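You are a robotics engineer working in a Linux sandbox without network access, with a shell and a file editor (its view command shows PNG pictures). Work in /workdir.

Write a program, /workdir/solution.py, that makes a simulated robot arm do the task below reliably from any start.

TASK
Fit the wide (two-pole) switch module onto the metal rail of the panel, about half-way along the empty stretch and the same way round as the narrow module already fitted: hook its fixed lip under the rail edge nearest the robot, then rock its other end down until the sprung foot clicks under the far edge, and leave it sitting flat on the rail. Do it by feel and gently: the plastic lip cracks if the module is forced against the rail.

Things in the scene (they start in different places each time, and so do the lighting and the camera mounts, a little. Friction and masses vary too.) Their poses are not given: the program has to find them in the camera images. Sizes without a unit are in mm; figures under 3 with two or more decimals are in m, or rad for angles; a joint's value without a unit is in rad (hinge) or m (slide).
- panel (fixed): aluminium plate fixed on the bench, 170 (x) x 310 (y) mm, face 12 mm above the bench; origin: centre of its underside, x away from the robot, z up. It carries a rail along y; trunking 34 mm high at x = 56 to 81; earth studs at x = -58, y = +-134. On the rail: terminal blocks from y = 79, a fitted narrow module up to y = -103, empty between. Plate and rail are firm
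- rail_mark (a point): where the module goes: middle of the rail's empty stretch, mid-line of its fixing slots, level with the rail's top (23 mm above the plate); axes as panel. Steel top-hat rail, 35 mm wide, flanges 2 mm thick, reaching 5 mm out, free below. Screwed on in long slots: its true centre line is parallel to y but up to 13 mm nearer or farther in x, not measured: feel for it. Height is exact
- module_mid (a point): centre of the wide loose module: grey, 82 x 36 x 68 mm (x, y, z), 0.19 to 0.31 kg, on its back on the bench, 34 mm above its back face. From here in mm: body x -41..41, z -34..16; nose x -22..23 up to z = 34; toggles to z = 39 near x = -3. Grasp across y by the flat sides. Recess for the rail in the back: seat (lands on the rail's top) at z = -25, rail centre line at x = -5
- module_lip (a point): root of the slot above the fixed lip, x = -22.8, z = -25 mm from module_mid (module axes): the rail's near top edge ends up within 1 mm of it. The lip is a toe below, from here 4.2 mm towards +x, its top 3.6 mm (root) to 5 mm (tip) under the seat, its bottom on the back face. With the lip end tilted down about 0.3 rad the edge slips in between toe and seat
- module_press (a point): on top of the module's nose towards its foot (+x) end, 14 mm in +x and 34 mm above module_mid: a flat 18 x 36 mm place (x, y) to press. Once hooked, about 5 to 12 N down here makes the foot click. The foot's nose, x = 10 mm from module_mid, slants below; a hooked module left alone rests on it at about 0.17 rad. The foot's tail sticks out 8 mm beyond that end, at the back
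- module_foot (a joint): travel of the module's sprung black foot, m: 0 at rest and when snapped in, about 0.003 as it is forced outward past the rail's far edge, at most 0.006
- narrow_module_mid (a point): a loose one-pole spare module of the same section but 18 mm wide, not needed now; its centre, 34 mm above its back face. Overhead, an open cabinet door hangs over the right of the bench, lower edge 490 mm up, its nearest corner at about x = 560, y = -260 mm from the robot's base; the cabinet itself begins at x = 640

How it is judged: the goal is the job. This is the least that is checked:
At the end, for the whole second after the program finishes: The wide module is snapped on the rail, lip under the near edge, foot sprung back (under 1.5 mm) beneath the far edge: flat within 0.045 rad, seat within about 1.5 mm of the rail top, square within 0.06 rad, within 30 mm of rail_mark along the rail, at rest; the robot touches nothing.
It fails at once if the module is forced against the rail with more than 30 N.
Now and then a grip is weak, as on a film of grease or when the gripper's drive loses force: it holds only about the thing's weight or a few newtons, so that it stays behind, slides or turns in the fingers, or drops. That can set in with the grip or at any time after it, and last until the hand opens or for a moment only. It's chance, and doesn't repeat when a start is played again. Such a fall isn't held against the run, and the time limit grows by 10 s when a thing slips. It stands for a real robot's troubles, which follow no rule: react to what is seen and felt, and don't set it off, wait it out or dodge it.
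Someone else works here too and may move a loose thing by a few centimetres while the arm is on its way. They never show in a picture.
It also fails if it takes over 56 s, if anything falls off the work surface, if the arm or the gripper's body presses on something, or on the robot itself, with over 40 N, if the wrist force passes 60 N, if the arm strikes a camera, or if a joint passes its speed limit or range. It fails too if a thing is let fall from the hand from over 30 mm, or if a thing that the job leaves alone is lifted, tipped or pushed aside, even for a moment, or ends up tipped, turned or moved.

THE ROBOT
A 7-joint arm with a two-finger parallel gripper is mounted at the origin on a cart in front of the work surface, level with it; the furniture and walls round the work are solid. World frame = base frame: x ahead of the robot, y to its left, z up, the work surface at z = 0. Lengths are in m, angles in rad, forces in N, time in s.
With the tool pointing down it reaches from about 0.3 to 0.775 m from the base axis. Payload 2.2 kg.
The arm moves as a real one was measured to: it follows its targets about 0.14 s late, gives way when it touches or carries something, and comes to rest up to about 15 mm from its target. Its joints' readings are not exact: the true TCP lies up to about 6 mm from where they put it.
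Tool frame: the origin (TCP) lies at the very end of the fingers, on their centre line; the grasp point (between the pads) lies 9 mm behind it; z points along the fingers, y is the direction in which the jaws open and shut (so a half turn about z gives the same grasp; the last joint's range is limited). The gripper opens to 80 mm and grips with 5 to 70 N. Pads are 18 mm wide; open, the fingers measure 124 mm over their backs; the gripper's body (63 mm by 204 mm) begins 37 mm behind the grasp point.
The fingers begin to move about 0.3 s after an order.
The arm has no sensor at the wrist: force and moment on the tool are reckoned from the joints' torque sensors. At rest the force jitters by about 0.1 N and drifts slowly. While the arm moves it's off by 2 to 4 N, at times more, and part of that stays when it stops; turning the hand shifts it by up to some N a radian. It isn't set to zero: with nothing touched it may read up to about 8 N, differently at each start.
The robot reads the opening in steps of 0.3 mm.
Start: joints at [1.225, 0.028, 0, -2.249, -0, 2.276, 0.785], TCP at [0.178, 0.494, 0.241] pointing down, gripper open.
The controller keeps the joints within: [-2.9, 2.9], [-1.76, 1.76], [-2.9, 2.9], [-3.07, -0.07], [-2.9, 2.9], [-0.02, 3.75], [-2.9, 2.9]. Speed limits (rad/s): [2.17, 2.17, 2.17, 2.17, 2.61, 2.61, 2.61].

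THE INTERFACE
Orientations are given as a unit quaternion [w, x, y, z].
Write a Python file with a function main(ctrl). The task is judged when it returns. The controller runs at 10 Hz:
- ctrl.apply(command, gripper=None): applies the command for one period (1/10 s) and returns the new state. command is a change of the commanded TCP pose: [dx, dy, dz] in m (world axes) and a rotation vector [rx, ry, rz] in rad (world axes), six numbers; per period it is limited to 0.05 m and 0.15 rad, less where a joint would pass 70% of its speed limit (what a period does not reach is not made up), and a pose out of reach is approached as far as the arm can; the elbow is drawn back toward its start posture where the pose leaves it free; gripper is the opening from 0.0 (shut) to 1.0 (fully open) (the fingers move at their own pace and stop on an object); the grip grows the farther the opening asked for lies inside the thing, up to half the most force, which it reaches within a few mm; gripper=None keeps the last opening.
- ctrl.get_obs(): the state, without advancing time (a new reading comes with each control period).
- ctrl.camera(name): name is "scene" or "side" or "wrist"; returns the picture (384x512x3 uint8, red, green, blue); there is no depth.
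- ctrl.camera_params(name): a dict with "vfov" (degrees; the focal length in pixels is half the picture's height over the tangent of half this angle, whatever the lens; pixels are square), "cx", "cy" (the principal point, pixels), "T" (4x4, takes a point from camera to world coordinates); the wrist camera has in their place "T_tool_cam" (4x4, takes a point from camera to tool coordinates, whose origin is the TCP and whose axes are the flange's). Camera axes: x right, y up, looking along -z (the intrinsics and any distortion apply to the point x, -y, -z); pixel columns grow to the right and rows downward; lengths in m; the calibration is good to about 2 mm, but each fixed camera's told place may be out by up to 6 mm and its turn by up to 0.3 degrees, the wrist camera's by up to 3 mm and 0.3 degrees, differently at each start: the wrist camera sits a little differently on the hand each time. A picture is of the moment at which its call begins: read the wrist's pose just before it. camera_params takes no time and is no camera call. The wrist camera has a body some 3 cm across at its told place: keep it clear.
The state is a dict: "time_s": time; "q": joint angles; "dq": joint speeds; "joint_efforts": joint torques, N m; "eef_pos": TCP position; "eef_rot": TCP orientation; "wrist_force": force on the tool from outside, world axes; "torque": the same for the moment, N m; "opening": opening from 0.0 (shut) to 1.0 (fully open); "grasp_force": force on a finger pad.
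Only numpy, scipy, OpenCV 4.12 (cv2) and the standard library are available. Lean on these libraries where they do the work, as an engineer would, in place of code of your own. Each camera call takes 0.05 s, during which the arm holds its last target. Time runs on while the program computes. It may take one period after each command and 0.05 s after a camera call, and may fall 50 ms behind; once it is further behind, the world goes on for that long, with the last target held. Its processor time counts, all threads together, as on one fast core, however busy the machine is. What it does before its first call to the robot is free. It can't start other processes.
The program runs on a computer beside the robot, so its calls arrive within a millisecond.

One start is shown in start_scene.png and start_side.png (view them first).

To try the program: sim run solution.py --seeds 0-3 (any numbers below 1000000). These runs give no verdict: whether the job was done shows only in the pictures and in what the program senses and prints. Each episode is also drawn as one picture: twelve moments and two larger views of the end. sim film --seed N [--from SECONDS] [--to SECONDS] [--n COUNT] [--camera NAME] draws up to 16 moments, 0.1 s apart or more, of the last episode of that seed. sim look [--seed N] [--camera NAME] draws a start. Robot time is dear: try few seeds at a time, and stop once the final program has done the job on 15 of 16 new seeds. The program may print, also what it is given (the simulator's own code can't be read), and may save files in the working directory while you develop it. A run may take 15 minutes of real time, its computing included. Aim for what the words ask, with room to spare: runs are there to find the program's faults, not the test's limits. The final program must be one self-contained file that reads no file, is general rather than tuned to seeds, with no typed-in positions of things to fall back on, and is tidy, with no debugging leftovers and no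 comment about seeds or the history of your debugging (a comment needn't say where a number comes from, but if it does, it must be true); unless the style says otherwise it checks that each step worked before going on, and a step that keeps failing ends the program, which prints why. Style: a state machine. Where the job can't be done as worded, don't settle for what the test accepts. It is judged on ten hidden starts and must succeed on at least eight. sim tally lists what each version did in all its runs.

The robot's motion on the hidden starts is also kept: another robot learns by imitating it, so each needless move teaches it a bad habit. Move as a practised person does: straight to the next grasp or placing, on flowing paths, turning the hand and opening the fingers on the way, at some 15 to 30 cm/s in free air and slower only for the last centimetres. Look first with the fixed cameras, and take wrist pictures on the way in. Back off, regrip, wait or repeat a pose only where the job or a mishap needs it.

View /workdir/start_scene.png

View /workdir/start_side.png

```bash
cd /workdir; ls -la; sim --help; sim run --help; sim look --help; sim film --help; python3 -c "import sys;print(sys.version)"; nproc
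```

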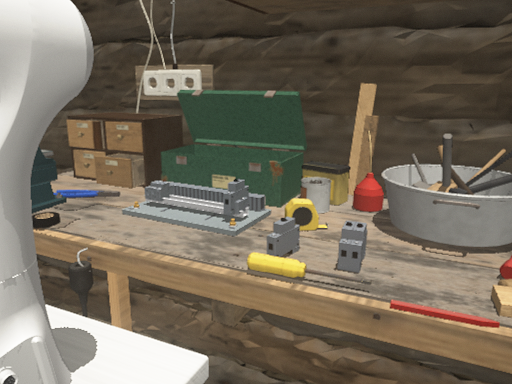

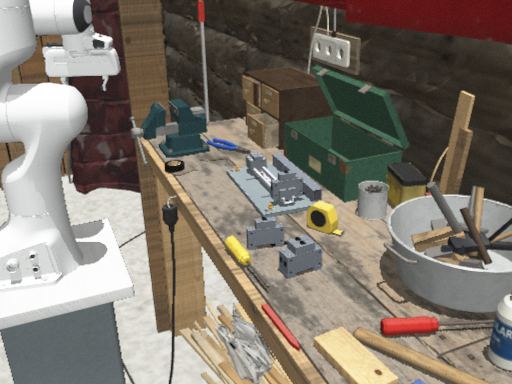

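```text
total 640
drwxr-xr-x  3 agent agent   4096 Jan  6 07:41 .
drwxr-xr-x 23 root  root    4096 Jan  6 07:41 ..
drwxr-xr-x  2 agent agent   4096 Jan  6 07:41 pics
-rw-r--r--  1 agent agent 296498 Jan  1  1970 start_scene.png
-rw-r--r--  1 agent agent 342214 Jan  1  1970 start_side.png
usage: sim [-h] {run,look,film,tally} ...

positional arguments:
  {run,look,film,tally}

options:
  -h, --help            show this help message and exit
usage: sim run [-h] [--seeds SEEDS] [--film] program

positional arguments:
  program

options:
  -h, --help     show this help message and exit
  --seeds SEEDS
  --film
usage: sim look [-h] [--seed SEED] [--camera CAMERA]

options:
  -h, --help       show this help message and exit
  --seed SEED
  --camera CAMERA
usage: sim film [-h] [--seed SEED] [--from START] [--to STOP] [--n N]
                [--camera CAMERA]

options:
  -h, --help       show this help message and exit
  --seed SEED
  --from START
  --to STOP
  --n N
  --camera CAMERA
3.13.15 (main, Aug  5 2026, 12:25:43) [GCC 15.3.0]
4
```

```bash
cd /workdir; for s in 0 1 2 3 4 5; do sim look --seed $s; done; sim look --seed 0 --camera wrist; ls pics; python3 -c "import cv2,scipy,numpy;print(cv2.__version__,scipy.__version__,numpy.__version__)"; python3 -c "import matplotlib"
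```

```text
picture: /workdir/pics/look_1.png
picture: /workdir/pics/look_2.png
picture: /workdir/pics/look_3.png
picture: /workdir/pics/look_4.png
picture: /workdir/pics/look_5.png
picture: /workdir/pics/look_6.png
picture: /workdir/pics/look_7.png
look_1.png
look_2.png
look_3.png
look_4.png
look_5.png
look_6.png
look_7.png
4.12.0 1.16.1 2.3.5
Traceback (most recent call last):
  File "<string>", line 1, in <module>
    import matplotlib
ModuleNotFoundError: No module named 'matplotlib'
```

View /workdir/pics/look_1.png

View /workdir/pics/look_2.png

View /workdir/pics/look_7.png

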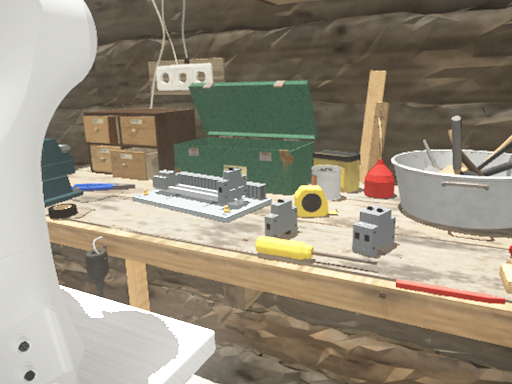

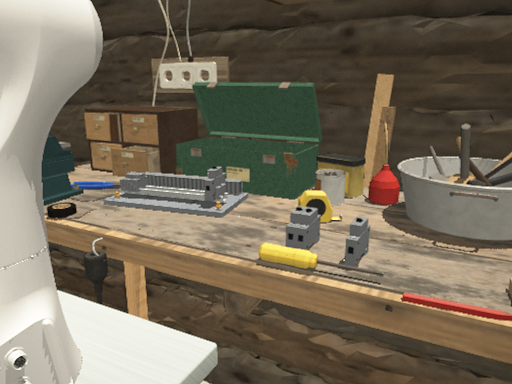

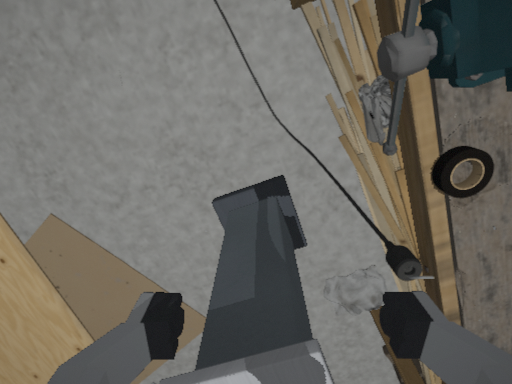

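```bash
mkdir -p /workdir/dev/d; cd /workdir; cat > dev/p0.py <<'E'
import numpy as np, pickle, os, time
def main(ctrl):
    o=ctrl.get_obs()
    d={'obs':o}
    for n in ('scene','side','wrist'):
        d[n]=ctrl.camera(n); d[n+'_p']=ctrl.camera_params(n)
    k=len([f for f in os.listdir('/workdir/dev/d') if f.startswith('start')])
    pickle.dump(d,open('/workdir/dev/d/start_%d.pkl'%(int(d['scene'].sum())),'wb'))
    np.set_printoptions(precision=4,suppress=True)
    print(int(d['scene'].sum()),o)
    for n in ('scene','side','wrist'): print(n,d[n+'_p'])
E
sim run dev/p0.py --seeds 0-1; ls dev/d; sim tally
```

```text
seed 0: ran (1.45 s)
  peaks (forces smoothed over 0.04 s; joint_speed as a share of its limit): {'wrist_N': 0.02, 'joint_speed': 0.0}
  printed:
    80597175 {'time_s': 0.0, 'q': array([ 1.2249,  0.0276,  0.0001, -2.2495,  0.    ,  2.2761,  0.7854]), 'dq': array([-0.0009, -0.0004, -0.0005,  0.0001,  0.0006,  0.0014,  0.    ]), 'joint_efforts': array([  0.5992, -30.3995,   0.7132,  21.3568,   0.6625,   1.9859,
            -0.1391]), 'eef_pos': array([0.1778, 0.4936, 0.2409]), 'eef_rot': array([ 0.0003,  0.8182,  0.5749, -0.0004]), 'wrist_force': array([ 1.7649,  1.8899, -3.0698]), 'torque': array([ 0.2333, -0.4235, -0.1277]), 'grasp_force': 0.0, 'opening': 1.0016273291925466}
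    scene {'vfov': 49.53644003893585, 'cx': 251.064918421134, 'cy': 193.16316184940257, 'T': array([[ 0.46  ,  0.2477, -0.8526, -0.2136],
           [-0.8873,  0.0944, -0.4514, -0.4087],
           [-0.0314,  0.9642,  0.2632,  0.2882],
           [ 0.    ,  0.    ,  0.    ,  1.    ]])}
    side {'vfov': 39.09036707721936, 'cx': 258.1056099949013, 'cy': 186.2234246726853, 'T': array([[ 0.9041,  0.1931, -0.3812,  0.004 ],
           [-0.4267,  0.363 , -0.8283, -1.1123],
           [-0.0216,  0.9116,  0.4106,  0.6098],
           [ 0.    ,  0.    ,  0.    ,  1.    ]])}
    wrist {'vfov': 67.59171415614864, 'cx': 257.99948902462774, 'cy': 196.23191098435194, 'T_tool_cam': array([[-0.0011,  0.9266,  0.376 ,  0.0827],
           [ 1.    ,  0.001 ,  0.0005, -0.0082],
           [ 0.    ,  0.376 , -0.9266, -0.0924],
           [ 0.    ,  0.    ,  0.    ,  1.    ]])}
seed 1: ran (1.45 s)
  peaks (forces smoothed over 0.04 s; joint_speed as a share of its limit): {'wrist_N': 0.02, 'joint_speed': 0.0}
  printed:
    62406050 {'time_s': 0.0, 'q': array([ 1.2249,  0.0276,  0.0001, -2.2495,  0.    ,  2.2762,  0.7854]), 'dq': array([-0.0008, -0.    ,  0.0012,  0.0009,  0.0007,  0.0007,  0.0003]), 'joint_efforts': array([  0.5266, -29.5537,   0.6539,  22.4619,   0.4691,   2.862 ,
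            -0.1488]), 'eef_pos': array([0.1778, 0.4936, 0.2409]), 'eef_rot': array([ 0.0003,  0.8182,  0.5749, -0.0004]), 'wrist_force': array([-0.1336, -2.8728, -0.8205]), 'torque': array([-0.1256,  0.0368, -0.1314]), 'grasp_force': 0.0, 'opening': 1.0016273291925466}
    scene {'vfov': 49.53644003893585, 'cx': 251.064918421134, 'cy': 193.16316184940257, 'T': array([[ 0.467 ,  0.2375, -0.8518, -0.1975],
           [-0.8843,  0.1206, -0.4511, -0.3903],
           [-0.0044,  0.9639,  0.2663,  0.2908],
           [ 0.    ,  0.    ,  0.    ,  1.    ]])}
    side {'vfov': 39.09036707721936, 'cx': 258.1056099949013, 'cy': 186.2234246726853, 'T': array([[ 0.9097,  0.1912, -0.3686,  0.0216],
           [-0.4151,  0.3981, -0.818 , -1.1073],
           [-0.0096,  0.8972,  0.4415,  0.633 ],
           [ 0.    ,  0.    ,  0.    ,  1.    ]])}
    wrist {'vfov': 67.59171415614864, 'cx': 257.99948902462774, 'cy': 196.23191098435194, 'T_tool_cam': array([[-0.0011,  0.9266,  0.376 ,  0.0827],
           [ 1.    ,  0.001 ,  0.0005, -0.0082],
           [ 0.    ,  0.376 , -0.9266, -0.0924],
           [ 0.    ,  0.    ,  0.    ,  1.    ]])}
2 run
start_62406050.pkl
start_80597175.pkl
version 1, dev/p0.py: 2 runs, on seeds 0-1; peak wrist force 0 N, highest fall 0 mm, largest shift of a thing to be left alone 0 mm
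The program as it stands hasn't run.
```

```bash
cd /workdir; sed -i '/^    print(int/,$d' dev/p0.py; echo "    print(int(d['scene'].sum()))" >> dev/p0.py; sim run dev/p0.py --seeds 2-13 > dev/o.txt; python3 - <<'E'
import re,os
ids=[80597175,62406050]+[int(x) for x in re.findall(r'^\s+(\d+)\s*$',open('dev/o.txt').read(),re.M)]
for i,x in enumerate(ids): os.rename('dev/d/start_%d.pkl'%x,'dev/d/s%d.pkl'%i)
print(len(ids))
E
cat > dev/v.py <<'E'
import pickle,cv2,numpy as np
def load(i): return pickle.load(open('/workdir/dev/d/s%d.pkl'%i,'rb'))
def proj(p,P):
    f=192/np.tan(np.radians(p['vfov'])/2); T=p['T']
    c=(np.asarray(P)-T[:3,3])@T[:3,:3]
    return np.stack([p['cx']+f*c[...,0]/-c[...,2],p['cy']-f*c[...,1]/-c[...,2]],-1)
def ortho(im,p,z,x0=.3,x1=.8,y0=-.45,y1=.35,r=.001):
    X,Y=np.meshgrid(np.arange(x1,x0,-r),np.arange(y1,y0,-r),indexing='ij')
    uv=proj(p,np.stack([X,Y,0*X+z],-1)).astype('f4')
    return cv2.remap(im,uv[...,0],uv[...,1],cv2.INTER_CUBIC)
def save(n,im): cv2.imwrite('/workdir/dev/'+n+'.png',im[...,::-1])
E
cd dev; python3 - <<'E'
from v import *
save('a',np.vstack([np.hstack([cv2.resize(load(i*3+j)['side'][130:310,200:380],None,fx=3,fy=3,interpolation=cv2.INTER_CUBIC) for j in range(3)]) for i in range(3)]))
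save('b',np.vstack([np.hstack([cv2.resize(load(i*2+j)['scene'][150:300,100:420],None,fx=2.5,fy=2.5,interpolation=cv2.INTER_CUBIC) for j in range(2)]) for i in range(4)]))
save('c',np.vstack([np.hstack([ortho(load(i)[n],load(i)[n+'_p'],0.012) for n in('scene','side')]) for i in range(3)]))
E
```

View /workdir/dev/a.png

View /workdir/dev/b.png

View /workdir/dev/c.png

```text
14
```

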